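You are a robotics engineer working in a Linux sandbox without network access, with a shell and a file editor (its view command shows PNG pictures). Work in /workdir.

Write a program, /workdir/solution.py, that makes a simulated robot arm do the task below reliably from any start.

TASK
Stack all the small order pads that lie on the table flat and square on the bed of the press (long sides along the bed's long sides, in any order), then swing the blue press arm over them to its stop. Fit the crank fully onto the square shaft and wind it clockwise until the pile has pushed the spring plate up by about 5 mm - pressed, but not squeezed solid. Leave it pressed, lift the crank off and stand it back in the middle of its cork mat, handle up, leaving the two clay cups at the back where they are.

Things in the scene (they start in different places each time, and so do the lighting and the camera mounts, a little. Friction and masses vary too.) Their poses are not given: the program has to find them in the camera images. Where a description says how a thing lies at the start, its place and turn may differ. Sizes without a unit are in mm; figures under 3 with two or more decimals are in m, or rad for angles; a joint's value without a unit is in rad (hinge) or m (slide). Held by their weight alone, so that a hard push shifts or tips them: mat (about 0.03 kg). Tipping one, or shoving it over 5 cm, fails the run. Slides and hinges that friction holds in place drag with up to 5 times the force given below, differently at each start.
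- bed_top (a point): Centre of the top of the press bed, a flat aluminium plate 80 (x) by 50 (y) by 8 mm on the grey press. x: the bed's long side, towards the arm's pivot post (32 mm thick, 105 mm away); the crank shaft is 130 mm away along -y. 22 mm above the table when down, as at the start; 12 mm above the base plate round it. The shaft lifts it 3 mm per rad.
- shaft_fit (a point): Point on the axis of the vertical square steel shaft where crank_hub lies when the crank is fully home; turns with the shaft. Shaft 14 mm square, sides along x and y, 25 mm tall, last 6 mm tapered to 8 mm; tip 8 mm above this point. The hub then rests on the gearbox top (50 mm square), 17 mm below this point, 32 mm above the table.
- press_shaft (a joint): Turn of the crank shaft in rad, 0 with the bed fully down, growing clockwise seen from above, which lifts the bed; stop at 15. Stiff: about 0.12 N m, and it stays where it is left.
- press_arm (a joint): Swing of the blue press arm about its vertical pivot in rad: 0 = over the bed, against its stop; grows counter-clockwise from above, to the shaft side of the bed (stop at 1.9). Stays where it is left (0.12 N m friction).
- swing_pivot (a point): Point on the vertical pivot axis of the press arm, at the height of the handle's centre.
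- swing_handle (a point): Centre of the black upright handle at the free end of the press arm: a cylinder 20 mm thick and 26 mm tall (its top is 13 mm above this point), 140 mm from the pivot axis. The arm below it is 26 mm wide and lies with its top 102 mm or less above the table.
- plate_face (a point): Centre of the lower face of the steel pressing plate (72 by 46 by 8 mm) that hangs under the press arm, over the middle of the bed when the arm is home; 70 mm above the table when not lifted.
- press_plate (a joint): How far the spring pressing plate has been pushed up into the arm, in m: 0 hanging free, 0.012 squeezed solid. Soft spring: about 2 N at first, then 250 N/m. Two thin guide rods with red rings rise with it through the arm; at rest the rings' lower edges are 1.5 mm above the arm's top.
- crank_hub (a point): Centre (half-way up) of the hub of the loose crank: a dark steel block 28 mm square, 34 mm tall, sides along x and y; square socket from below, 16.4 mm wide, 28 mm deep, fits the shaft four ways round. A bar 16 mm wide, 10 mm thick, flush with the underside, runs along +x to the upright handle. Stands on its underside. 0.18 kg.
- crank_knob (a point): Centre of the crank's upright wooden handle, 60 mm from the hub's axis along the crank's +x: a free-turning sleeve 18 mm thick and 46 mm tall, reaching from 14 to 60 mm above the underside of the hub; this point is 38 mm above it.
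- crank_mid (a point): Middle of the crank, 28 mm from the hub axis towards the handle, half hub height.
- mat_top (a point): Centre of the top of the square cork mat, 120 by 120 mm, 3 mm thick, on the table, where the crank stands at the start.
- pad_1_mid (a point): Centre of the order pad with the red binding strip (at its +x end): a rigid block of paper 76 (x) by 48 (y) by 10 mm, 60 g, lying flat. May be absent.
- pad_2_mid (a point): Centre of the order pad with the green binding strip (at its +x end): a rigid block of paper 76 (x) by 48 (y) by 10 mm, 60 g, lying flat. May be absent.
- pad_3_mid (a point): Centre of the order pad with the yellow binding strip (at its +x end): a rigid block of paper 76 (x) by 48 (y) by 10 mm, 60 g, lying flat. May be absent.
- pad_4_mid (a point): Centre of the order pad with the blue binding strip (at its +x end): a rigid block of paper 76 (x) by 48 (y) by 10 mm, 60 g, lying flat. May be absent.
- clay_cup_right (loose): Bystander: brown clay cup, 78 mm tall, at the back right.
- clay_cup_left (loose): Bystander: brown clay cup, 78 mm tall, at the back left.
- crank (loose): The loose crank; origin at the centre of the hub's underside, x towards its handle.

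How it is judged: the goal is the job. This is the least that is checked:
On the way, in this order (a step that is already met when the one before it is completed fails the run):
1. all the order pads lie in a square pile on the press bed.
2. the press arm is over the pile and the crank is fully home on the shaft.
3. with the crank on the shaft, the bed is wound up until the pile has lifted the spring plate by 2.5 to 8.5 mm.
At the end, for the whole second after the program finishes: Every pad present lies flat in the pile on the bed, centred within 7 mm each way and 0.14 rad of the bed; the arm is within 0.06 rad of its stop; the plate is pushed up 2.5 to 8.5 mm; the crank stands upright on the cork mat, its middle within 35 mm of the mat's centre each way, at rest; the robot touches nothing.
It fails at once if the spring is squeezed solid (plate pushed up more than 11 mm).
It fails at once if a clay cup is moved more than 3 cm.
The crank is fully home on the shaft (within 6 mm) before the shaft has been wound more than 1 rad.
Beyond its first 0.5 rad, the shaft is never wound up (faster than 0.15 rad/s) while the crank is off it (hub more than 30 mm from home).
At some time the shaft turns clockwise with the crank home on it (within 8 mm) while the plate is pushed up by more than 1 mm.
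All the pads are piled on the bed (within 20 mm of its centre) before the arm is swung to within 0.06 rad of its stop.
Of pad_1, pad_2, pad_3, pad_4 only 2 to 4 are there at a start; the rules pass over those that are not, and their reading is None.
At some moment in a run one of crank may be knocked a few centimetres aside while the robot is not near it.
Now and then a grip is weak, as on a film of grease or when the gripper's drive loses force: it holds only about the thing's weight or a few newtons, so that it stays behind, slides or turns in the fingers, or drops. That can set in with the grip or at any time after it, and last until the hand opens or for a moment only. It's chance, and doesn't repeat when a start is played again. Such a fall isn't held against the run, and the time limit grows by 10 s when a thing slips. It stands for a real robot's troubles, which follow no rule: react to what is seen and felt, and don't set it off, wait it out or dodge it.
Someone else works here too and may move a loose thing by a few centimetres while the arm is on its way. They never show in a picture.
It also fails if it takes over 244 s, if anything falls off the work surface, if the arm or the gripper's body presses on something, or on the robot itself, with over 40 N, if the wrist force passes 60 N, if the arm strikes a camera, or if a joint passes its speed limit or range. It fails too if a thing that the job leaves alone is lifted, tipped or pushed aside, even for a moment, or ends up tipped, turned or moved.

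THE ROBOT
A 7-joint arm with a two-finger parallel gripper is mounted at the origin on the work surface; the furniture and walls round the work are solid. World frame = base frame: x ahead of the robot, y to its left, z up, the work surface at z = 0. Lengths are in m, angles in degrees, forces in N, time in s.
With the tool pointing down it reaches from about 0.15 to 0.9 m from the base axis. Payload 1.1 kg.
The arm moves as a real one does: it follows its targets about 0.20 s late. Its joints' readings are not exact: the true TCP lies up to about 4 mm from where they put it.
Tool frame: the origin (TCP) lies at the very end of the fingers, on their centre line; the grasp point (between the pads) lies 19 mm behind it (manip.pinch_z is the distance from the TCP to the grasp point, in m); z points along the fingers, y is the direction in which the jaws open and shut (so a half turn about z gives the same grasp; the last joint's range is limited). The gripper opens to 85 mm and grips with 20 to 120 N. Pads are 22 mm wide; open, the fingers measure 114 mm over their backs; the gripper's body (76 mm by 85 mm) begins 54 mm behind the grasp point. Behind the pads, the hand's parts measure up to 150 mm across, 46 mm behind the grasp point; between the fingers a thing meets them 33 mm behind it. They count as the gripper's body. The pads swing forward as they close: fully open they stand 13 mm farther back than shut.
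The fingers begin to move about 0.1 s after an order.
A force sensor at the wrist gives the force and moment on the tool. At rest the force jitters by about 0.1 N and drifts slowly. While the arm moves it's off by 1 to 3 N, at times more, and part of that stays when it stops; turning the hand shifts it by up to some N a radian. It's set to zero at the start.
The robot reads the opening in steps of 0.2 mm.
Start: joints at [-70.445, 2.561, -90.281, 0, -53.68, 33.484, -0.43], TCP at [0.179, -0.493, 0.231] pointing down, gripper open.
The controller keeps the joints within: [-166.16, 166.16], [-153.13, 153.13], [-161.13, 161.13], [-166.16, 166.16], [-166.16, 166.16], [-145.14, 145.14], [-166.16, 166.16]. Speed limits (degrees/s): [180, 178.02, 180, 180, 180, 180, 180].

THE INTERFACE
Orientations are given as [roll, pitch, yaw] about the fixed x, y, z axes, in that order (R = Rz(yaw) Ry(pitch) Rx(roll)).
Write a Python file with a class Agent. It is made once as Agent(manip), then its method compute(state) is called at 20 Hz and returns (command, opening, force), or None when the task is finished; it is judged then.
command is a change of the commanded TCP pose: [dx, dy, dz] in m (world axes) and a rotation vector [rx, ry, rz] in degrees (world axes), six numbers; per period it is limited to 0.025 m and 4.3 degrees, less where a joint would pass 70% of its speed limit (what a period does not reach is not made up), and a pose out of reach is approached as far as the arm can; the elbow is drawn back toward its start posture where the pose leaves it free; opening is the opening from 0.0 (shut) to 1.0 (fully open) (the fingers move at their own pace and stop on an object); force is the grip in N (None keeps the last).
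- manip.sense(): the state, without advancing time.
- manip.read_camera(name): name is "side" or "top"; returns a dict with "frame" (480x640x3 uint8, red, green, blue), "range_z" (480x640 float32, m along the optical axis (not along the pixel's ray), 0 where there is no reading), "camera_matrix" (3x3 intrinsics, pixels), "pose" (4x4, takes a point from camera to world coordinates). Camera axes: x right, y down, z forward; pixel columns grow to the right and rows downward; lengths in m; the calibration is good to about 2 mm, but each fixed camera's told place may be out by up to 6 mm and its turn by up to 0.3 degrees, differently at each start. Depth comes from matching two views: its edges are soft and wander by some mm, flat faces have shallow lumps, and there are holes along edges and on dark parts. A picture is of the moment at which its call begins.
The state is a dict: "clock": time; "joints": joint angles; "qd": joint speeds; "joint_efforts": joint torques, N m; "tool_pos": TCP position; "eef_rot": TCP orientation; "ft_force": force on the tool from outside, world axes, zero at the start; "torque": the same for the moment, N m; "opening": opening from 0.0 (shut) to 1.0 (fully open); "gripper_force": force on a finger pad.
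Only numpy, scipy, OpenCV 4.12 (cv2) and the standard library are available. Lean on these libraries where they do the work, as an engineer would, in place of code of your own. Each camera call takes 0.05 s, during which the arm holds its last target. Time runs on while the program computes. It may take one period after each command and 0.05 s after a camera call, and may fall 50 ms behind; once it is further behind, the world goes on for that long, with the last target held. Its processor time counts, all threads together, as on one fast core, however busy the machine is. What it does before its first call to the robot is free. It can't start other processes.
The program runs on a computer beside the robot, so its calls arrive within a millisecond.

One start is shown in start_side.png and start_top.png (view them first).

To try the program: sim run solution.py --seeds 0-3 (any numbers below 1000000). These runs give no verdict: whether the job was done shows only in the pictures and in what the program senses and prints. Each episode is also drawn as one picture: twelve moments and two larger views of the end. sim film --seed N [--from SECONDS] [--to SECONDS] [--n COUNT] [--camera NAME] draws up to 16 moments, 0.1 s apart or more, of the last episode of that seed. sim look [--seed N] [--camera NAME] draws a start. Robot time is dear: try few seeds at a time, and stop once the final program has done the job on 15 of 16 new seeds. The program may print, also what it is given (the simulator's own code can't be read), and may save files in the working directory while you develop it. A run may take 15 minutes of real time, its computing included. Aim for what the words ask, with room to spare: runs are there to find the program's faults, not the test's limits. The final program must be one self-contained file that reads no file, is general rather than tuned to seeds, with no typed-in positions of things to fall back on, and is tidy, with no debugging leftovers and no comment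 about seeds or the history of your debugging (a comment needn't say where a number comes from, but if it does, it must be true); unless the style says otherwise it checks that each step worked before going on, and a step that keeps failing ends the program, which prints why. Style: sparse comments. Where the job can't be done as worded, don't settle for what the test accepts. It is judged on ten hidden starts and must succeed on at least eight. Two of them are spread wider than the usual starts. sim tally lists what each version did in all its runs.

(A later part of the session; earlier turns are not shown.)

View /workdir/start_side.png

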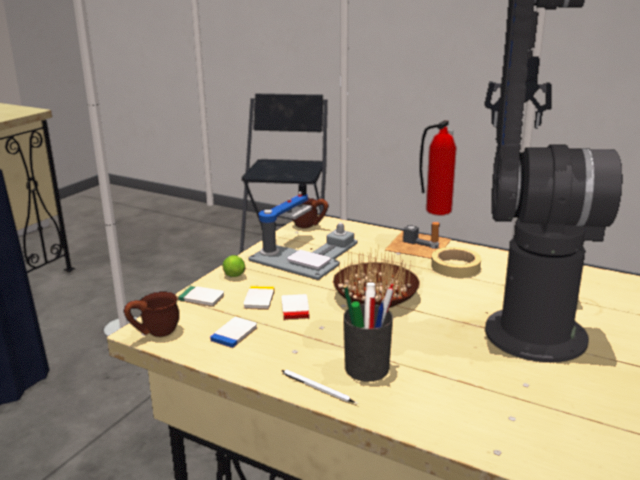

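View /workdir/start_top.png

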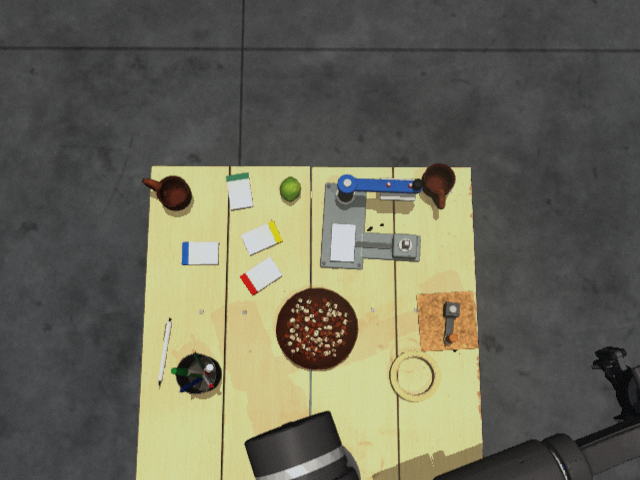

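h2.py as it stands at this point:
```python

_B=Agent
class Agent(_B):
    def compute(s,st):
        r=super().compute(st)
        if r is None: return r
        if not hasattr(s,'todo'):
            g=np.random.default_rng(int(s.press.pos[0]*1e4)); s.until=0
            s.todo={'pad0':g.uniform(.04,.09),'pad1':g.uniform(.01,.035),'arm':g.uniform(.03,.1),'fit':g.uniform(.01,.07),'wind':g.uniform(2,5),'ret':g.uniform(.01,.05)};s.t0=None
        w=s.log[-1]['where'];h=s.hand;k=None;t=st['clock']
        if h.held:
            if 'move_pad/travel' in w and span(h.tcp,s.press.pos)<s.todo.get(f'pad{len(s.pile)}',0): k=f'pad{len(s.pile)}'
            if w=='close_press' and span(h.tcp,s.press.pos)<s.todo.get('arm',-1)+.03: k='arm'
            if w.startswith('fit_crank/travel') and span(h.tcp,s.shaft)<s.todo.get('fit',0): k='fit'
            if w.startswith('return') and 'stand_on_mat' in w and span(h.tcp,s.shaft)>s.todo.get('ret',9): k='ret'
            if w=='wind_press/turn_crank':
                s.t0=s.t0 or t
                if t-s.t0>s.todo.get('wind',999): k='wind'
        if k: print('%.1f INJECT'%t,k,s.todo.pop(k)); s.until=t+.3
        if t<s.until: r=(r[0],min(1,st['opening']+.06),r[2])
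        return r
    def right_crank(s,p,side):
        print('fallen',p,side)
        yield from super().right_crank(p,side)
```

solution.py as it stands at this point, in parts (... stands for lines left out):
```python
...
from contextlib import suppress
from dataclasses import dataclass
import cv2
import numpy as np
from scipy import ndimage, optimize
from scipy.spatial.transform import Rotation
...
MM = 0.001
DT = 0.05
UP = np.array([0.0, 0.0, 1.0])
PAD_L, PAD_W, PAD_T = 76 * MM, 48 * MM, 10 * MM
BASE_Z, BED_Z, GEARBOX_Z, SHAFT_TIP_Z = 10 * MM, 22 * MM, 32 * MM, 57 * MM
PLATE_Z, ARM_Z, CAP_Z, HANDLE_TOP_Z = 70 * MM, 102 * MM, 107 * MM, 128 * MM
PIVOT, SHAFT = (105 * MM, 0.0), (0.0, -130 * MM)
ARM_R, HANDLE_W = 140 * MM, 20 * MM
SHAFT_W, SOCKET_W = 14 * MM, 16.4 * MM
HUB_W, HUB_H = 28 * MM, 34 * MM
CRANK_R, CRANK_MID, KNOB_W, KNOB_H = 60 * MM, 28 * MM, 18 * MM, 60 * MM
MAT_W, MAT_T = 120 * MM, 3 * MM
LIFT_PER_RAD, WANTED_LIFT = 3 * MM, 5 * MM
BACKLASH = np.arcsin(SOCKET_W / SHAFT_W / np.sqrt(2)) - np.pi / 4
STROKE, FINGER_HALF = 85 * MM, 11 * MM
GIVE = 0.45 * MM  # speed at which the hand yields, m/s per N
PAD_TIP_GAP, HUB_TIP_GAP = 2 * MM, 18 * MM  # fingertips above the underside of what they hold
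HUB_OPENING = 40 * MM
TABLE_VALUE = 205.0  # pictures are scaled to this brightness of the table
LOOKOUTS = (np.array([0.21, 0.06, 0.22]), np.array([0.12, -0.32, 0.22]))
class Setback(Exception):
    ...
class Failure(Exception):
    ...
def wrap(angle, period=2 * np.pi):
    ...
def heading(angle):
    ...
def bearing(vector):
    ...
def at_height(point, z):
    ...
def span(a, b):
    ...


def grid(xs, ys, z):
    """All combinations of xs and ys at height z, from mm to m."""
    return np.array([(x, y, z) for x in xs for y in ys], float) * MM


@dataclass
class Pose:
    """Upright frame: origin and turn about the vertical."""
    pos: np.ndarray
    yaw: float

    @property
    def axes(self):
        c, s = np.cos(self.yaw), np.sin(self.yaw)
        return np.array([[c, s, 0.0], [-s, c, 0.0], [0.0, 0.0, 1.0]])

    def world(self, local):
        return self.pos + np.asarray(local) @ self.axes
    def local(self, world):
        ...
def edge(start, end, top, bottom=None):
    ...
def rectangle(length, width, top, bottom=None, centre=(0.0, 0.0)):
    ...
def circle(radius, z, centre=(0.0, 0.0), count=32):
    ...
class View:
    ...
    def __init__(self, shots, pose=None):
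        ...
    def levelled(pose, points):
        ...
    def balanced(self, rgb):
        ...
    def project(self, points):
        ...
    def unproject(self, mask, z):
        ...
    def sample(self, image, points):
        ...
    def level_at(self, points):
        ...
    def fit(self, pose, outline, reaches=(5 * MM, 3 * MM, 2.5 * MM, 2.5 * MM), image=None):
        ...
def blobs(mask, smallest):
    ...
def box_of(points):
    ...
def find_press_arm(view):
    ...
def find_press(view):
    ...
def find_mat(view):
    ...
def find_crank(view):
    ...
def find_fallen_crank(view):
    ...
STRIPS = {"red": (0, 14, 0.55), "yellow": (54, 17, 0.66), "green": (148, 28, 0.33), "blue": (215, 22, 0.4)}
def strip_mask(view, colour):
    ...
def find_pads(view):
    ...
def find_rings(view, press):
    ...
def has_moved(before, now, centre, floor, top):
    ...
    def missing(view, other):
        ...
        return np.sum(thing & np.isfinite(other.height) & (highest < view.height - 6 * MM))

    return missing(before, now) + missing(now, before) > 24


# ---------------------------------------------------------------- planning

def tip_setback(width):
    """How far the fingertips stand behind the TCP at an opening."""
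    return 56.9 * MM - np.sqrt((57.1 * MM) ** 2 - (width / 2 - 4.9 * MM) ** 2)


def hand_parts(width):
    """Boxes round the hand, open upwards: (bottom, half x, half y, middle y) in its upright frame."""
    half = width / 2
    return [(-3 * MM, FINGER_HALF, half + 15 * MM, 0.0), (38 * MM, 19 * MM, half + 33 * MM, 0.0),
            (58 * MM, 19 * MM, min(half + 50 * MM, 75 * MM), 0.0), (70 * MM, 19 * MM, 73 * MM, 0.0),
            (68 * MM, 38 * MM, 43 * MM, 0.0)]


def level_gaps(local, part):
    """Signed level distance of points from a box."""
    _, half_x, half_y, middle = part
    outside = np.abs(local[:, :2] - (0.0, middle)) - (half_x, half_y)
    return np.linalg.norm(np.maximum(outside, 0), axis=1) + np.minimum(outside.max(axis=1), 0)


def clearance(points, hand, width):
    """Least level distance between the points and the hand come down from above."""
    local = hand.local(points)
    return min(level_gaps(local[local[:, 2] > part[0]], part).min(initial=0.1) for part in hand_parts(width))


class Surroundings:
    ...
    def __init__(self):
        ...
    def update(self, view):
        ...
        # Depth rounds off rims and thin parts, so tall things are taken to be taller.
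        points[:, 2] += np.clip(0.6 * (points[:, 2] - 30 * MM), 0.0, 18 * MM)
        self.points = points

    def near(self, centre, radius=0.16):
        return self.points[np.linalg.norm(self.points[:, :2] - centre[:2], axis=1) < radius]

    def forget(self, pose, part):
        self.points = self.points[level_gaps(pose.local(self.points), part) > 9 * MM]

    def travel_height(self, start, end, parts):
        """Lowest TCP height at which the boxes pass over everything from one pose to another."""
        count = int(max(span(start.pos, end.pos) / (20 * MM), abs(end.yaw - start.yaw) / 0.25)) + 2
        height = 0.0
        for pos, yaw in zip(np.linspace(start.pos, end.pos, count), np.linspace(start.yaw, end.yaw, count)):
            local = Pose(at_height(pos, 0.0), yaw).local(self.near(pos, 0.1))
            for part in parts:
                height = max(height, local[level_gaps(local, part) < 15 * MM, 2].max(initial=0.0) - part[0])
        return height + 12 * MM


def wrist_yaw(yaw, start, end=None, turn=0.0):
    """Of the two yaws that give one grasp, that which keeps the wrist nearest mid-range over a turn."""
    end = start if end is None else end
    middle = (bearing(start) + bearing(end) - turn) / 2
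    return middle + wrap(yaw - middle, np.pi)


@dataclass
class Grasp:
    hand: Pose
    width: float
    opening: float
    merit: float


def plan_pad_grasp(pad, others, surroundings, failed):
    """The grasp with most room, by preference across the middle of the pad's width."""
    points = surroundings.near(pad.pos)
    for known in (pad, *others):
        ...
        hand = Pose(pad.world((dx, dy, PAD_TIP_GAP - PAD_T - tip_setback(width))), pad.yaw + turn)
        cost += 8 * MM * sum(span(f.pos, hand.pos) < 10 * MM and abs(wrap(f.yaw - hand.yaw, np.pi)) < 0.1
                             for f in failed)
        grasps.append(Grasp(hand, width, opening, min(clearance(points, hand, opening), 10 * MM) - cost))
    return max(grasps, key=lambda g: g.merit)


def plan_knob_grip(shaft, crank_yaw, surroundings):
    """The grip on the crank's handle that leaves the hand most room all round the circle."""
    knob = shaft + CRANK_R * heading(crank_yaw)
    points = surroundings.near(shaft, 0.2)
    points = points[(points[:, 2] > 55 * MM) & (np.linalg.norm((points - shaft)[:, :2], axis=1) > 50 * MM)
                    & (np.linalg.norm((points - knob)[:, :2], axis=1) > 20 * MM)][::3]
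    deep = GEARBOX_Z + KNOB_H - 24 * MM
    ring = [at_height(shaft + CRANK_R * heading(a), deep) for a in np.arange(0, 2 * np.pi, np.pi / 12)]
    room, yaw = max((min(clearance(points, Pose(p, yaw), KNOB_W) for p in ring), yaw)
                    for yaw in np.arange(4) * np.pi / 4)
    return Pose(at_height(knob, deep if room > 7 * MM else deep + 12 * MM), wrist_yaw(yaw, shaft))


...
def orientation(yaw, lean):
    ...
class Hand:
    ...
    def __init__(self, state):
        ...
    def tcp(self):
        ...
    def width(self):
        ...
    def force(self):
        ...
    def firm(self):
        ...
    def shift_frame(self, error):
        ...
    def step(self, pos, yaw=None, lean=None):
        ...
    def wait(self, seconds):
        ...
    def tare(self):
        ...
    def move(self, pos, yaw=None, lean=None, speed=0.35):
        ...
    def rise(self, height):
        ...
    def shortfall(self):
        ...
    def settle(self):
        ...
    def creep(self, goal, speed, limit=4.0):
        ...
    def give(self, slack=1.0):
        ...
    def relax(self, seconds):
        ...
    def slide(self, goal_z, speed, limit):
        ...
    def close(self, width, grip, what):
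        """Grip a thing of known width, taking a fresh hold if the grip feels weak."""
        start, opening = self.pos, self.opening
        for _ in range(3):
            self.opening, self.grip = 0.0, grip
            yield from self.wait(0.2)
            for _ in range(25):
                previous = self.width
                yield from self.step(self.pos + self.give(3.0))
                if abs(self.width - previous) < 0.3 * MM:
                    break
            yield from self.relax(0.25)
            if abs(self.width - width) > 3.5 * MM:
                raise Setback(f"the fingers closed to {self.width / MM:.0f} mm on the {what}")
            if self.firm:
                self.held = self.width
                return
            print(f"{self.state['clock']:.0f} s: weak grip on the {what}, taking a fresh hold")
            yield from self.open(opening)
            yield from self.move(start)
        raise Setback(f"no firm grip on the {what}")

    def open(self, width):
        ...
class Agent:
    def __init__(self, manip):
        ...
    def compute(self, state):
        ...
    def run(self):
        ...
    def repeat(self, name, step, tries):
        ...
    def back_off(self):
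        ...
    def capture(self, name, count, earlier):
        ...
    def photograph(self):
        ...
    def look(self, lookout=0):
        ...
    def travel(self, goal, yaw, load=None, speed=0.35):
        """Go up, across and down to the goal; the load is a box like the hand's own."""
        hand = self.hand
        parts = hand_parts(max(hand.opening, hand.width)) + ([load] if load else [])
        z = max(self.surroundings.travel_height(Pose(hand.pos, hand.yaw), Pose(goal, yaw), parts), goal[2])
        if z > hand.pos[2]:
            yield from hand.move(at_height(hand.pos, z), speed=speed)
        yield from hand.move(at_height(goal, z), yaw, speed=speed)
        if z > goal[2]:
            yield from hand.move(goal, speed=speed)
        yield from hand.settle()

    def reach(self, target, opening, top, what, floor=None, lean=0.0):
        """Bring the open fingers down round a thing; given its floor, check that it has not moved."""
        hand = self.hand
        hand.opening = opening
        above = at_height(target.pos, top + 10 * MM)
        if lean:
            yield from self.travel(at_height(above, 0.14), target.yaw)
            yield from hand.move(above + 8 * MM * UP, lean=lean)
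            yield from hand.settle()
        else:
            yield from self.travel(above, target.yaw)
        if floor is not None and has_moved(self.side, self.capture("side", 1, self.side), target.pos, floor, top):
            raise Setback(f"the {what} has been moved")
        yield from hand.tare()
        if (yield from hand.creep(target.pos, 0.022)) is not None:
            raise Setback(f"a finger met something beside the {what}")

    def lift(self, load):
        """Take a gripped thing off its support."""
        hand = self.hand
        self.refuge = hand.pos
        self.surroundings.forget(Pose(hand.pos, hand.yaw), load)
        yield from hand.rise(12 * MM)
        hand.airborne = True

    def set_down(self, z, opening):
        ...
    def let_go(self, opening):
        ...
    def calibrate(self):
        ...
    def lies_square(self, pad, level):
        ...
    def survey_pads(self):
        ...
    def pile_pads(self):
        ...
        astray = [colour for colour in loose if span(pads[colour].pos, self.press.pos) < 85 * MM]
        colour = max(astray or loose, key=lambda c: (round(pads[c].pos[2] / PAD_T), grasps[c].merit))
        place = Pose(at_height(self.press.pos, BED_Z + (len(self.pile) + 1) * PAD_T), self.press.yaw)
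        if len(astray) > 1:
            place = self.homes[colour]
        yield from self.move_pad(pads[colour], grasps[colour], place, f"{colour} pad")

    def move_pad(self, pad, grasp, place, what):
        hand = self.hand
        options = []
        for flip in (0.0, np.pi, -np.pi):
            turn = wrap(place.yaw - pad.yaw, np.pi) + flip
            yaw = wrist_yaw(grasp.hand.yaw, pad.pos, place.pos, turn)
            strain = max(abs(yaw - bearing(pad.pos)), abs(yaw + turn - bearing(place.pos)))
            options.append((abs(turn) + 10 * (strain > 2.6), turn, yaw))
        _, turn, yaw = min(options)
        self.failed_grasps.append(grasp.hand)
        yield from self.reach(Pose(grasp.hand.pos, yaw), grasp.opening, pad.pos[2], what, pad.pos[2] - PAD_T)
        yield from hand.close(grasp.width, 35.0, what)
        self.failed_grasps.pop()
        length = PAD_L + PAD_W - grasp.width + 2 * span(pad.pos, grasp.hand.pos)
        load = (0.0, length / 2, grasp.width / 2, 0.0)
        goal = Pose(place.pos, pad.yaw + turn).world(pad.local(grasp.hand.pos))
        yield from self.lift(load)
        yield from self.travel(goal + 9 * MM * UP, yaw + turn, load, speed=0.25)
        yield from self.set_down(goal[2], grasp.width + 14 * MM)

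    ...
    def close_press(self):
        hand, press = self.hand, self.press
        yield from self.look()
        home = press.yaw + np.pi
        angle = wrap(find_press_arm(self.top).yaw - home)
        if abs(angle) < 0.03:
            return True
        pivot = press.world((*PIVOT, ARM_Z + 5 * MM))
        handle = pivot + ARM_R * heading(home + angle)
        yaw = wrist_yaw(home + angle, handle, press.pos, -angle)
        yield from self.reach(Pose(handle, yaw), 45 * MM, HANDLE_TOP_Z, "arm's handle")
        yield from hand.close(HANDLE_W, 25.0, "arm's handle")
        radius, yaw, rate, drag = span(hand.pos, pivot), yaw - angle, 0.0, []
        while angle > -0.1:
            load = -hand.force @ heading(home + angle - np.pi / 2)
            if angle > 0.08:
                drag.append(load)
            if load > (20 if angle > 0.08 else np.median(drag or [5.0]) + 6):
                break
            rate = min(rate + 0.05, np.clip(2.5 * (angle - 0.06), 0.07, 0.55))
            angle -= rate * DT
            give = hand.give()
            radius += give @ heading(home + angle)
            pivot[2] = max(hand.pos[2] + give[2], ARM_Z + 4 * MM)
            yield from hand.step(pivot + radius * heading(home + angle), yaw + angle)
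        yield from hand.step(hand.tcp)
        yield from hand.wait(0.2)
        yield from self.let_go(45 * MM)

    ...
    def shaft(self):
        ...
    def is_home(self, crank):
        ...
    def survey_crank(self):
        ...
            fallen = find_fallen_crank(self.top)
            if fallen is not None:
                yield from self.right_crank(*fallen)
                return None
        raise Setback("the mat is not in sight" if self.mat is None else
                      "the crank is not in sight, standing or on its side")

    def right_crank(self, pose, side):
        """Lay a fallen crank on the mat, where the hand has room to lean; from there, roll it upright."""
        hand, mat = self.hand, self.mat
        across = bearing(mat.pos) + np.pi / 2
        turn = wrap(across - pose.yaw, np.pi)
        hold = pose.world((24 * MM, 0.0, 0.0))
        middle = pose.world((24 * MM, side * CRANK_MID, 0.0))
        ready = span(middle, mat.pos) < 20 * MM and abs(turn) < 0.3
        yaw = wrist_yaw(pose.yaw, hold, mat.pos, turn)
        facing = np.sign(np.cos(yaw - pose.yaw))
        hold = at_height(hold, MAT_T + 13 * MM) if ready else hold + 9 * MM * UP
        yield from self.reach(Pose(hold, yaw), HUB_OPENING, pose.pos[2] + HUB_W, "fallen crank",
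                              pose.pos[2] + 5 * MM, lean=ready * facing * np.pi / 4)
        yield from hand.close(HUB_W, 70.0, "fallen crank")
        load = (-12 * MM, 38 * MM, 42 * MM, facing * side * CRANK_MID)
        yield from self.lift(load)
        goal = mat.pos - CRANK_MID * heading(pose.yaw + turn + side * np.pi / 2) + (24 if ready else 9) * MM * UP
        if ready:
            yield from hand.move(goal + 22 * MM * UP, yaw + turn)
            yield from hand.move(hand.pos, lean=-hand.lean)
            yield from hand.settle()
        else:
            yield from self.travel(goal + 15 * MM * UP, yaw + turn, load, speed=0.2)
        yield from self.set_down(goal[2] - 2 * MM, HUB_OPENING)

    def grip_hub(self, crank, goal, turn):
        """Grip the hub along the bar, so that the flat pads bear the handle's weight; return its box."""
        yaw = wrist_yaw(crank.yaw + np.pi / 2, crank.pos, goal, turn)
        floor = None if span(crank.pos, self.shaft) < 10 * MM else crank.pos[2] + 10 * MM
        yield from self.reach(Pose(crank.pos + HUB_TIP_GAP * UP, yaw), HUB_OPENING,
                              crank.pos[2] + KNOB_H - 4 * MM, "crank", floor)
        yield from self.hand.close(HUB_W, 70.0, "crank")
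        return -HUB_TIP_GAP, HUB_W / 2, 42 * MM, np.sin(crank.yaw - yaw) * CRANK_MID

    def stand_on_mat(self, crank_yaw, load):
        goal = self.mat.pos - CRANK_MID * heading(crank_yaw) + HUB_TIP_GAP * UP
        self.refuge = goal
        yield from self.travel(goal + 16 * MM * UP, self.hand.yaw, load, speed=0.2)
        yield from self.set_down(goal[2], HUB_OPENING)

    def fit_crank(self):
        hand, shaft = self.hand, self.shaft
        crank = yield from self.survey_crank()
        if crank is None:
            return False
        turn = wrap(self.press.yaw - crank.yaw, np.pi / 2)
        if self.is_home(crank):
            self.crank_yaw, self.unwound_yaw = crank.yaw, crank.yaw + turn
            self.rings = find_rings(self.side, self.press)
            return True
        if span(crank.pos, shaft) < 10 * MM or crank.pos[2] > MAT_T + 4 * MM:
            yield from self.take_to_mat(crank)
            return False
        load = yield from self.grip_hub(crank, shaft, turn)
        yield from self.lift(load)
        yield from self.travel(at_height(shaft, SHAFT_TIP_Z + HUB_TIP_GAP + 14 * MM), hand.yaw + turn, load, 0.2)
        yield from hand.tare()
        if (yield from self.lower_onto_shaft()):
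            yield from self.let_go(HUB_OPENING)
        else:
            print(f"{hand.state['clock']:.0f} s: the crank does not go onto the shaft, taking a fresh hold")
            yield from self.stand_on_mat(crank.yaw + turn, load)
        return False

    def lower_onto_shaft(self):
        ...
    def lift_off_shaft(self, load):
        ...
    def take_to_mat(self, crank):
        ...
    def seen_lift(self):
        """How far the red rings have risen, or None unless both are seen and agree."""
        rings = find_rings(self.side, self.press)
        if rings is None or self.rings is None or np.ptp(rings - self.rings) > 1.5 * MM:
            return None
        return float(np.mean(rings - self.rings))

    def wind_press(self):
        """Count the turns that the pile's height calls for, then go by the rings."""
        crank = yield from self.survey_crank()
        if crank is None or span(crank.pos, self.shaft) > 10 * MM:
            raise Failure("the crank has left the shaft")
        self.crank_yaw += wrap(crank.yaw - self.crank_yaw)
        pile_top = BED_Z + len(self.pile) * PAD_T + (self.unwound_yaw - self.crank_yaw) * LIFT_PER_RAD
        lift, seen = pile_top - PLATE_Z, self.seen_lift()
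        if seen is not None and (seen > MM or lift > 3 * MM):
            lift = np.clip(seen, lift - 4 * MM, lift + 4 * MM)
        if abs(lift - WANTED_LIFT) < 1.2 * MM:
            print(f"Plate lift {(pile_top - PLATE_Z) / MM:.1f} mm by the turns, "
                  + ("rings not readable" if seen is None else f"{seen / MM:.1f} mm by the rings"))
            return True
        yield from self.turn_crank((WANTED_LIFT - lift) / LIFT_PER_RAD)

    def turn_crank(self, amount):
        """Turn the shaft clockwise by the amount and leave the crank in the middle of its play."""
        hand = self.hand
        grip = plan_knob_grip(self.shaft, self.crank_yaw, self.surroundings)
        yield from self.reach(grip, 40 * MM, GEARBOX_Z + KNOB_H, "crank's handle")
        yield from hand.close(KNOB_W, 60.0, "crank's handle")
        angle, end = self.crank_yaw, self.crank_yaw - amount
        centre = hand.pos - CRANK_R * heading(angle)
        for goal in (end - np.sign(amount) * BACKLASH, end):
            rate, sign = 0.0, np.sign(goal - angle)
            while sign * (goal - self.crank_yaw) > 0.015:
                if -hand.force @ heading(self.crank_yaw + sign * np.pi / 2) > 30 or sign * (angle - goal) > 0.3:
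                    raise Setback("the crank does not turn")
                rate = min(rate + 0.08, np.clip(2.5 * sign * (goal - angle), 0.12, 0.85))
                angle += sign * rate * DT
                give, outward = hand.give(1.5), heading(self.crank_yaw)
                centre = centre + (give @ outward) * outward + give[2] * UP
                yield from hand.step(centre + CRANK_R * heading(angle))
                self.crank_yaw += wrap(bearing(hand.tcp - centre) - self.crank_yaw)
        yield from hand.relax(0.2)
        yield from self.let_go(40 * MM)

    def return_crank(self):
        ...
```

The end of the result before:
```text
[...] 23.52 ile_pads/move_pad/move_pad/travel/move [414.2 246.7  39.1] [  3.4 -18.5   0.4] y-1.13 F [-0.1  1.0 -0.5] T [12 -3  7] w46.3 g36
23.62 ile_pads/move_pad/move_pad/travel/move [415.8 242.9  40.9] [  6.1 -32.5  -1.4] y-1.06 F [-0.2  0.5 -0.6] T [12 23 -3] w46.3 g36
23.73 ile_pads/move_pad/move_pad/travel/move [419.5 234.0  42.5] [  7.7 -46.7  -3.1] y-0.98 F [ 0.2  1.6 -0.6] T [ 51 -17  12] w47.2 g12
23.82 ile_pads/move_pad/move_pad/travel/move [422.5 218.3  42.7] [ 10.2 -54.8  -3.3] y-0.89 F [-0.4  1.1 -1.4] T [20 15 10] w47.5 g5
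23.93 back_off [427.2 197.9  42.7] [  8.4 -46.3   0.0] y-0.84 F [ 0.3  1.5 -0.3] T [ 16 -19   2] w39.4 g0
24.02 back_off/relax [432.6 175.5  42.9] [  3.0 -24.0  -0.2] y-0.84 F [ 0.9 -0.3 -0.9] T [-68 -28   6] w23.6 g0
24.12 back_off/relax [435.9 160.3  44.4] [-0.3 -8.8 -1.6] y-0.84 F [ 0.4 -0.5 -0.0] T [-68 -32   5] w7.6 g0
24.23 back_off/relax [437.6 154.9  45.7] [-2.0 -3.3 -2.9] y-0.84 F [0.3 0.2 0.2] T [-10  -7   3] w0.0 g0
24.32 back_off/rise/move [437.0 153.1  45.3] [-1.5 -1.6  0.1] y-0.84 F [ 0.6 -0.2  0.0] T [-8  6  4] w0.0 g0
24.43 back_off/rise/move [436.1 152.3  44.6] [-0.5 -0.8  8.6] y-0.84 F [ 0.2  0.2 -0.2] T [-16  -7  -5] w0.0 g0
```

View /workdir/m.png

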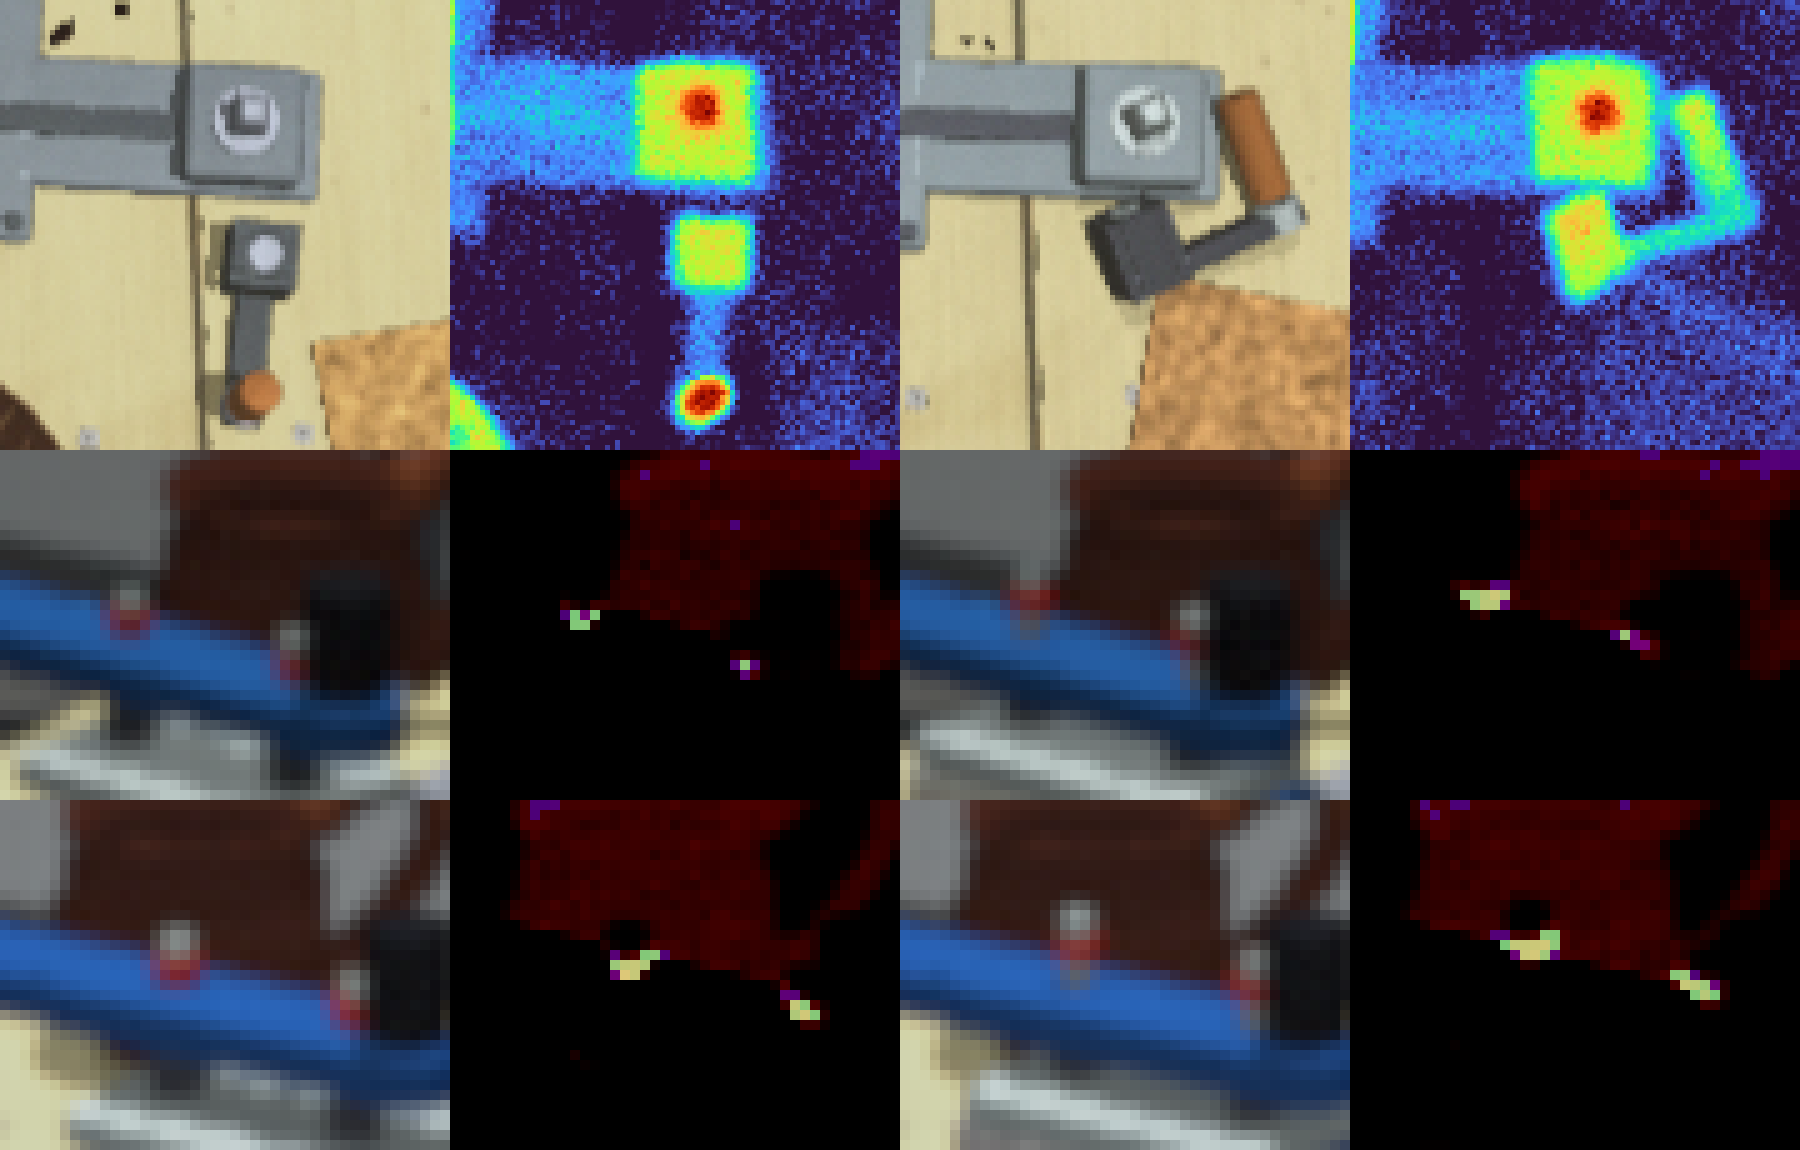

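```bash
cd /workdir; python3 - <<'E'
s=open('p1.py').read()
s=s.replace('''    return [(-3 * MM, FINGER_HALF, half + 15 * MM, 0.0), (38 * MM, 19 * MM, half + 33 * MM, 0.0),
            (58 * MM, 19 * MM, min(half + 50 * MM, 75 * MM), 0.0), (70 * MM, 19 * MM, 73 * MM, 0.0),
            (68 * MM, 38 * MM, 43 * MM, 0.0)]
''','''    return [Box(-3 * MM, FINGER_HALF, half + 15 * MM), Box(38 * MM, 19 * MM, half + 33 * MM),
            Box(58 * MM, 19 * MM, min(half + 50 * MM, 75 * MM)), Box(70 * MM, 19 * MM, 73 * MM),
            Box(68 * MM, 38 * MM, 43 * MM)]
''')
s=s.replace('''"""Boxes round the hand, open upwards: (bottom, half x, half y, middle y) in its upright frame."""''','''"""Boxes round the fingers, their links and the body, in the upright frame at the TCP."""''')
a=s.index("def level_gaps");b=s.index("def clearance")
s=s[:a]+s[b:]
s=s.replace('''def tip_setback(width):''','''@dataclass
class Box:
    """Upright box, open upwards."""
    bottom: float
    half_x: float
    half_y: float
    middle: tuple = (0.0, 0.0)

    def gaps(self, local):
        """Signed level distances of points from the box."""
        outside = np.abs(local[:, :2] - self.middle) - (self.half_x, self.half_y)
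        return np.linalg.norm(np.maximum(outside, 0), axis=1) + np.minimum(outside.max(axis=1), 0)


@dataclass
class Grasp:
    hand: Pose
    width: float
    opening: float
    merit: float = 0.0


def tip_setback(width):''')
s=s.replace("level_gaps(local[local[:, 2] > part[0]], part)","part.gaps(local[local[:, 2] > part.bottom])")
s=s.replace("level_gaps(pose.local(self.points), part)","part.gaps(pose.local(self.points))")
s=s.replace("local[level_gaps(local, part) < 15 * MM, 2].max(initial=0.0) - part[0]","local[part.gaps(local) < 15 * MM, 2].max(initial=0.0) - part.bottom")
a=s.index('''@dataclass
class Grasp:
    hand: Pose
    width: float
    opening: float
    merit: float
''');b=s.index("def plan_knob_grip")
s=s[:a]+'''def best_grasp(grasps, points, failed):
    """Add to each grasp's merit the room it has, mark down those that failed before, and pick one."""
    for grasp in grasps:
        hand = grasp.hand
        tries = sum(np.linalg.norm(f.pos - hand.pos) < 7 * MM and abs(wrap(f.yaw - hand.yaw, np.pi)) < 0.1
                    for f in failed)
        grasp.merit += min(clearance(points, hand, grasp.opening), 10 * MM) - 12 * MM * tries
    return max(grasps, key=lambda grasp: grasp.merit)


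def outside(points, pose, boxes):
    local = pose.local(points)
    return points[np.all([box.gaps(local) > 8 * MM for box in boxes], axis=0)]


def plan_pad_grasp(pad, others, surroundings, failed):
    """By preference across the middle of the pad's width."""
    points = surroundings.near(pad.pos)
    points = points[points[:, 2] > pad.pos[2] - PAD_T / 2]
    tall = points[points[:, 2] > pad.pos[2] + 2 * PAD_T]
    for known in (pad, *others):
        points = outside(points, known, [Box(0.0, PAD_L / 2, PAD_W / 2)])
    rims = [p.world(rectangle(PAD_L, PAD_W, 0.0)[:, :3]) for p in others if p.pos[2] > pad.pos[2] - PAD_T / 2]

    def grasp(dx, dy, turn, width, opening, cost):
        hand = Pose(pad.world((dx, dy, PAD_TIP_GAP - PAD_T - tip_setback(width))), pad.yaw + turn)
        return Grasp(hand, width, opening, -cost - 0.15 * np.hypot(dx, dy))

    grasps = [grasp(dx, 0.0, 0.0, PAD_W, opening, cost) for dx in np.arange(-18, 19, 6) * MM
              for opening, cost in ((64 * MM, 0.0), (57 * MM, 1.5 * MM))]
    grasps += [grasp(0.0, dy, np.pi / 2, PAD_L, STROKE, 4 * MM) for dy in (-8 * MM, 0.0, 8 * MM)]
    return best_grasp(grasps, np.vstack([points, tall, *rims]), failed)


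def plan_hub_grasp(crank, surroundings, failed):
    """By preference along the bar, where the flat pads and not friction bear the handle's weight."""
    points = outside(surroundings.near(crank.pos), crank, [Box(0.0, 42 * MM, HUB_W / 2, (CRANK_MID, 0.0))])
    tips = crank.pos + HUB_TIP_GAP * UP
    return best_grasp([Grasp(Pose(tips, crank.yaw + np.pi / 2), HUB_W, HUB_OPENING),
                       Grasp(Pose(tips, crank.yaw), HUB_W, HUB_OPENING, -8 * MM)], points, failed)


def plan_fallen_grasp(pose, side, surroundings, failed):
    """On the hub either way round, or on the bar."""
    body = [Box(0.0, HUB_H / 2, HUB_W / 2, (HUB_H / 2, 0.0)), Box(0.0, 5 * MM, 42 * MM, (5 * MM, side * CRANK_MID)),
            Box(0.0, KNOB_H / 2, KNOB_W / 2, (KNOB_H / 2, side * CRANK_R))]
    options = (((24, 0, 9), 0.0, HUB_W, 0), ((24, 0, 17), 0.0, HUB_W, 5),
               ((17, 0, 10), np.pi / 2, HUB_H, 4), ((5, side * 32, 7), np.pi / 2, 10 * MM, 4))
    grasps = [Grasp(Pose(pose.world(np.array(tips) * MM), pose.yaw + turn), width, width + 12 * MM, -cost * MM)
              for tips, turn, width, cost in options]
    return best_grasp(grasps, outside(surroundings.near(pose.pos), pose, body), failed)


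def crank_load(hand, middle, crank_yaw, drop, breadth):
    """Box round a crank held along or across its bar, in the hand's frame."""
    halves = (42 * MM, breadth / 2) if abs(np.cos(crank_yaw - hand.yaw)) > 0.7 else (breadth / 2, 42 * MM)
    return Box(-drop, *halves, tuple(Pose(hand.pos, hand.yaw).local(middle)[:2]))


'''+s[b:]
s=s.replace('''    def forget(self, pose, part):
        self.points = self.points[part.gaps(pose.local(self.points)) > 9 * MM]''','''    def forget(self, pose, box):
        self.points = outside(self.points, pose, [box])''')
s=s.replace('''    return Pose(at_height(knob, deep if room > 7 * MM else deep + 12 * MM), wrist_yaw(yaw, shaft))''','''    return Grasp(Pose(at_height(knob, deep if room > 7 * MM else deep + 12 * MM), yaw), KNOB_W, 40 * MM)''')
s=s.replace('''        outside = np.abs(local[:, :2] - self.middle) - (self.half_x, self.half_y)
        return np.linalg.norm(np.maximum(outside, 0), axis=1) + np.minimum(outside.max(axis=1), 0)''','''        beyond = np.abs(local[:, :2] - self.middle) - (self.half_x, self.half_y)
        return np.linalg.norm(np.maximum(beyond, 0), axis=1) + np.minimum(beyond.max(axis=1), 0)''')
open('p1.py','w').write(s)

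s=open('p2.py').read()
def rep(a,b):
    global s
    assert s.count(a)==1,(a,s.count(a)); s=s.replace(a,b)
a=s.index("    def reach(self");b=s.index("    def lift(self")
s=s[:a]+'''    def take(self, grasp, yaw, grip, what, top, floor=None, lean=0.0):
        """Come down round a thing and grip it. Given its floor, first check that it has not moved."""
        hand, target = self.hand, grasp.hand.pos
        hand.opening = grasp.opening
        above = at_height(target, top + 10 * MM)
        if lean:
            yield from self.travel(at_height(above, 0.14), yaw)
            yield from hand.move(above + 8 * MM * UP, lean=lean)
            yield from hand.settle()
        else:
            yield from self.travel(above, yaw)
        if floor is not None and has_moved(self.side, self.capture("side", 1, self.side), target, floor, top):
            raise Setback(f"the {what} has been moved")
        self.failed_grasps.append(grasp.hand)
        yield from hand.tare()
        if (yield from hand.creep(target, 0.022)) is not None:
            raise Setback(f"a finger met something beside the {what}")
        yield from hand.close(grasp.width, grip, what)
        self.failed_grasps.pop()

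'''+s[b:]
rep('''goal[2])
        if z > hand.pos[2]:
            yield from hand.move(at_height(hand.pos, z), speed=speed)
''','''goal[2])
        if z > hand.pos[2]:
            yield from hand.move(at_height(hand.pos, z), speed=speed)
        elif load:
            z = hand.pos[2]
''')
rep('"""Go up, across and down to the goal; the load is a box like the hand\'s own."""','"""Go up, across and down to the goal, with room for the hand and for the box round its load."""')
rep('''        self.failed_grasps.append(grasp.hand)
        yield from self.reach(Pose(grasp.hand.pos, yaw), grasp.opening, pad.pos[2], what, pad.pos[2] - PAD_T)
        yield from hand.close(grasp.width, 35.0, what)
        self.failed_grasps.pop()
''','''        yield from self.take(grasp, yaw, 35.0, what, pad.pos[2], pad.pos[2] - PAD_T)
''')
rep('''    def move_pad(self, pad, grasp, place, what):
        hand = self.hand
''','''    def move_pad(self, pad, grasp, place, what):
''')
rep("load = (0.0, length / 2, grasp.width / 2, 0.0)","load = Box(0.0, length / 2, grasp.width / 2)")
rep('''        yield from self.reach(Pose(handle, yaw), 45 * MM, HANDLE_TOP_Z, "arm's handle")
        yield from hand.close(HANDLE_W, 25.0, "arm's handle")
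''','''        grasp = Grasp(Pose(handle, yaw), HANDLE_W, 45 * MM)
        yield from self.take(grasp, yaw, 25.0, "arm's handle", HANDLE_TOP_Z)
''')
rep("self.let_go(45 * MM)","self.let_go(grasp.opening)")
a=s.index("    def right_crank");b=s.index("    def stand_on_mat")
s=s[:a]+'''    def right_crank(self, pose, side):
        """Lay a fallen crank on the mat, where the hand has room to lean; from there, roll it upright."""
        hand, mat = self.hand, self.mat
        turn = wrap(bearing(mat.pos) + np.pi / 2 - pose.yaw, np.pi)
        middle = pose.world((24 * MM, side * CRANK_MID, 0.0))
        laid = Pose(mat.pos, pose.yaw + turn)
        ready = span(middle, mat.pos) < 20 * MM and abs(turn) < 0.3
        if ready:
            grasp = Grasp(Pose(at_height(pose.world((24 * MM, 0.0, 0.0)), MAT_T + 13 * MM), pose.yaw),
                          HUB_W, HUB_OPENING)
        else:
            grasp = plan_fallen_grasp(pose, side, self.surroundings, self.failed_grasps)
        yaw = wrist_yaw(grasp.hand.yaw, pose.pos, mat.pos, turn)
        lean = np.cos(yaw - pose.yaw) * np.pi / 4 if ready else 0.0
        yield from self.take(grasp, yaw, 70.0, "fallen crank", pose.pos[2] + HUB_W, pose.pos[2] + 5 * MM, lean)
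        load = crank_load(hand, middle, pose.yaw + np.pi / 2, hand.pos[2] - pose.pos[2] + 4 * MM, 72 * MM)
        yield from self.lift(load)
        if ready:
            goal = laid.world((0.0, -side * CRANK_MID, 24 * MM))
            yield from hand.move(goal + 22 * MM * UP, yaw + turn)
            yield from hand.move(hand.pos, lean=-lean)
            yield from hand.settle()
        else:
            goal = laid.world(Pose(middle, pose.yaw).local(grasp.hand.pos))
            yield from self.travel(goal + 20 * MM * UP, yaw + turn, load, speed=0.2)
        yield from self.set_down(goal[2] - 2 * MM, grasp.opening)

    def grip_hub(self, crank, goal, turn):
        """Grip the standing crank and return the box round it."""
        grasp = plan_hub_grasp(crank, self.surroundings, self.failed_grasps)
        floor = None if span(crank.pos, self.shaft) < 10 * MM else crank.pos[2] + 10 * MM
        yield from self.take(grasp, wrist_yaw(grasp.hand.yaw, crank.pos, goal, turn), 70.0, "crank",
                             crank.pos[2] + KNOB_H - 4 * MM, floor)
        return crank_load(self.hand, crank.world((CRANK_MID, 0.0, 0.0)), crank.yaw, HUB_TIP_GAP, HUB_W)

'''+s[b:]
rep('''taking a fresh hold")
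            yield from self.stand_on_mat''','''taking a fresh hold")
            yield from hand.rise(12 * MM)
            yield from self.stand_on_mat''')
rep("np.ptp(rings - self.rings) > 1.5 * MM","np.ptp(rings - self.rings) > 2.2 * MM")
rep("abs(lift - WANTED_LIFT) < 1.2 * MM","abs(lift - WANTED_LIFT) < 1.3 * MM")
rep('''        grip = plan_knob_grip(self.shaft, self.crank_yaw, self.surroundings)
        yield from self.reach(grip, 40 * MM, GEARBOX_Z + KNOB_H, "crank's handle")
        yield from hand.close(KNOB_W, 60.0, "crank's handle")
''','''        grasp = plan_knob_grip(self.shaft, self.crank_yaw, self.surroundings)
        yield from self.take(grasp, wrist_yaw(grasp.hand.yaw, self.shaft), 60.0, "crank's handle", GEARBOX_Z + KNOB_H)
''')
rep("self.let_go(40 * MM)","self.let_go(grasp.opening)")
open('p2.py','w').write(s)
s=open('h2.py').read()
s+='''    def lower_onto_shaft(s):
        if not hasattr(s,'once'):
            s.once=1; yield from s.hand.move(s.hand.pos+6.5e-3*heading(s.press.pos[0]*1e4)); yield from s.hand.wait(.4)
        t=s.hand.state['clock']; r=yield from super().lower_onto_shaft(); print('lower',r,round(s.hand.state['clock']-t,1)); return r
'''
s=s.replace(";s.t0=None",";s.t0=None\n            for k in ('pad0','pad1','arm','wind'): s.todo.pop(k)")
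open('h2.py','w').write(s)
E
cat p1.py p2.py > solution.py; rm logs/*; cat solution.py dbg.py h2.py > x.py; sim run x.py --seeds 10,13,14 || true
```

```text
seed 10: ran (133.75 s, 1.45 s of it while the program computed)
  peaks (forces smoothed over 0.04 s; joint_speed as a share of its limit): {'wrist_N': 24.96, 'joint_speed': 0.59}; upsets: ['crank knocked at 47.9 s']
  printed:
    17 red pad grasp [  0.   0. -11.] 0.048 0.064 merit 10.0
      pad 0 [ 0.2 -0.2 32. ] 0.011
    29 yellow pad grasp [  0.   0. -11.] 0.048 0.064 merit 10.0
      pad 1 [ 0.6 -0.3 42. ] -0.011
    55 crank rel shaft [-91.1  -5.5 -29. ] rel mat [34.6 73.1  0. ] yaw 3.58 arm 0.003
    62.4 INJECT fit 0.06159075898763326
    63 s, fit the crank: the thing slipped out of the fingers
    66 crank rel shaft [-54.7  -1.8 -29. ] rel mat [70.7 86.7  0. ] yaw 3.04 arm 0.003
    lower True 4.4
    82 crank rel shaft [1.  0.5 0. ] rel mat [126.2  81.3  29. ] yaw 3.05 arm 0.003
    82 crank rel shaft [1.  0.6 0. ] rel mat [126.2  81.2  29. ] yaw 3.05 arm 0.003
    107 crank rel shaft [-0.3  0.3  0. ] rel mat [144.9  48.   29. ] yaw 4.58 arm 0.003
    Plate lift 5.1 mm by the turns, 5.4 mm by the rings
    107 crank rel shaft [-0.3  0.3  0. ] rel mat [144.9  48.   29. ] yaw 4.58 arm 0.003
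    115.8 INJECT ret 0.014415712952367096
    116 s, put the crank back: the thing slipped out of the fingers
    119 crank rel shaft [-52.3 -18.  -29. ] rel mat [90.7 36.9  0. ] yaw 4.57 arm 0.004
    132 crank rel shaft [-137.1  -67.4  -29. ] rel mat [ 0.2 -0.9  0. ] yaw 4.58 arm 0.003
    Done at 132 s with 2 pads pressed
    key 4828_-509 offset [-0.8 -3.2  2.7]
seed 13: ran (171.44 s, 1.89 s of it while the program computed)
  peaks (forces smoothed over 0.04 s; joint_speed as a share of its limit): {'wrist_N': 34.14, 'joint_speed': 0.59}; upsets: ['pad_1 was moved 32 mm at 17.7 s', 'crank knocked at 49.4 s']
  printed:
    16 red pad grasp [  0.   0. -11.] 0.048 0.064 merit 10.0
    20 s, pile the pads: the red pad has been moved
    23 red pad grasp [  0.   0. -11.] 0.048 0.064 merit 10.0
      pad 0 [-0.5 -0.7 32. ] -0.012
    36 yellow pad grasp [  0.   0. -11.] 0.048 0.064 merit 10.0
      pad 1 [-0.1 -0.7 42. ] -0.006
    47 green pad grasp [  0.   0. -11.] 0.048 0.064 merit 10.0
      pad 2 [ 3.  -0.9 52. ] 0.008
    60 blue pad grasp [  0.   0. -11.] 0.048 0.064 merit 10.0
      pad 3 [ 1.3 -0.7 62. ] 0.004
    86 crank rel shaft [-88.  -85.5 -29. ] rel mat [-24.  -20.1   0. ] yaw 2.99 arm 0.005
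    94.4 INJECT fit 0.01831043459617719
    95 s, fit the crank: the thing slipped out of the fingers
    98 crank rel shaft [2.1 0.4 0. ] rel mat [ 74.8 -91.5  29. ] yaw 3.12 arm 0.005
    98 crank rel shaft [2.1 0.4 0. ] rel mat [ 74.8 -91.5  29. ] yaw 3.12 arm 0.005
    115 crank rel shaft [-0.9  1.3  0. ] rel mat [  55.9 -130.1   29. ] yaw 5.04 arm 0.005
    Plate lift 5.0 mm by the turns, 4.7 mm by the rings
    115 crank rel shaft [-0.9  1.3  0. ] rel mat [  55.9 -130.1   29. ] yaw 5.04 arm 0.005
    124.4 INJECT ret 0.012831917568654316
    125 s, put the crank back: the thing slipped out of the fingers
    fallen Pose(pos=array([ 0.38848808, -0.20962947,  0.00550116]), yaw=np.float64(0.42048519863720213)) -1
    132 s, put the crank back: a finger met something beside the fallen crank
    fallen Pose(pos=array([ 0.38864402, -0.20955042,  0.00501628]), yaw=np.float64(0.41754982152609305)) -1
    139 s, put the crank back: a finger met something beside the fallen crank
    fallen Pose(pos=array([ 0.38864821, -0.20909632,  0.00617765]), yaw=np.float64(0.4119229023723554)) -1
    147 s, put the crank back: a finger met something beside the fallen crank
    fallen Pose(pos=array([ 0.3885017 , -0.20916661,  0.00636095]), yaw=np.float64(0.4144270693110884)) -1
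    154 s, put the crank back: a finger met something beside the fallen crank
    fallen Pose(pos=array([ 0.38859068, -0.2093235 ,  0.00561369]), yaw=np.float64(0.41520104441883354)) -1
    162 s, put the crank back: a finger met something beside the fallen crank
    fallen Pose(pos=array([ 0.38866701, -0.20949862,  0.00514091]), yaw=np.float64(0.41645434071257936)) -1
    169 s, put the crank back: a finger met something beside the fallen crank
    Stopped at 170 s: could not put the crank back: a finger met something beside the fallen crank
    key 4621_-767 offset [-3.7 -3.   2.7]
seed 14: ran (212.31 s, 1.61 s of it while the program computed)
  peaks (forces smoothed over 0.04 s; joint_speed as a share of its limit): {'wrist_N': 24.57, 'joint_speed': 0.53}; upsets: ['crank knocked at 18.7 s']
  printed:
    18 red pad grasp [  0.   0. -11.] 0.048 0.064 merit 10.0
      pad 0 [ 0.9 -0.6 32. ] 0.004
    30 yellow pad grasp [  0.   0. -11.] 0.048 0.064 merit 10.0
      pad 1 [ 1.4 -0.4 42. ] 0.004
    42 green pad grasp [  0.   0. -11.] 0.048 0.064 merit 10.0
      pad 2 [ 1.2 -0.5 52. ] 0.002
    55 blue pad grasp [  0.   0. -11.] 0.048 0.064 merit 10.0
      pad 3 [ 2.3 -0.5 62. ] -0.006
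    81 crank rel shaft [ -81.  -146.7  -29. ] rel mat [  3.9 -40.9   0. ] yaw 2.42 arm 0.002
    89.8 INJECT fit 0.029886568327883493
    90 s, fit the crank: the thing slipped out of the fingers
    fallen Pose(pos=array([ 0.42936278, -0.16053734,  0.00051155]), yaw=np.float64(3.0236168863583734)) -1
    fallen Pose(pos=array([ 0.40113544, -0.24474757,  0.00523728]), yaw=np.float64(4.118008425498297)) -1
    114 s: weak grip on the fallen crank, taking a fresh hold
    115 s: weak grip on the fallen crank, taking a fresh hold
    126 crank rel shaft [ -87.1 -103.1  -29. ] rel mat [-1.8 -1.1  0. ] yaw 2.62 arm 0.002
    lower True 12.3
    152 crank rel shaft [1.6 1.3 0. ] rel mat [90.9 78.5 29. ] yaw 3.24 arm 0.002
    152 crank rel shaft [1.6 1.3 0. ] rel mat [90.9 78.6 29. ] yaw 3.24 arm 0.002
    169 crank rel shaft [-0.9  0.8  0. ] rel mat [126.7  52.5  29. ] yaw 5.18 arm 0.002
    Plate lift 5.0 mm by the turns, rings not readable
    169 crank rel shaft [-0.9  0.8  0. ] rel mat [126.7  52.4  29. ] yaw 5.18 arm 0.003
    178.4 INJECT ret 0.011054558215901022
    179 s, put the crank back: the thing slipped out of the fingers
    fallen Pose(pos=array([ 0.38005369, -0.19497136,  0.0052948 ]), yaw=np.float64(3.954396431906966)) 1
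    fallen Pose(pos=array([ 0.35516084, -0.21218585,  0.00530372]), yaw=np.float64(4.113658942071083)) 1
    211 crank rel shaft [-133.6  -72.1  -29. ] rel mat [-2.1 -1.   0. ] yaw 5.62 arm 0.002
    Done at 211 s with 4 pads pressed
    key 4625_-295 offset [ 0.9 -7.6  2.7]
seed 10 drawn, picture: /workdir/pics/film_40_10.png
seed 13 drawn, picture: /workdir/pics/film_40_13.png
seed 14 drawn, picture: /workdir/pics/film_40_14.png
3 run
```

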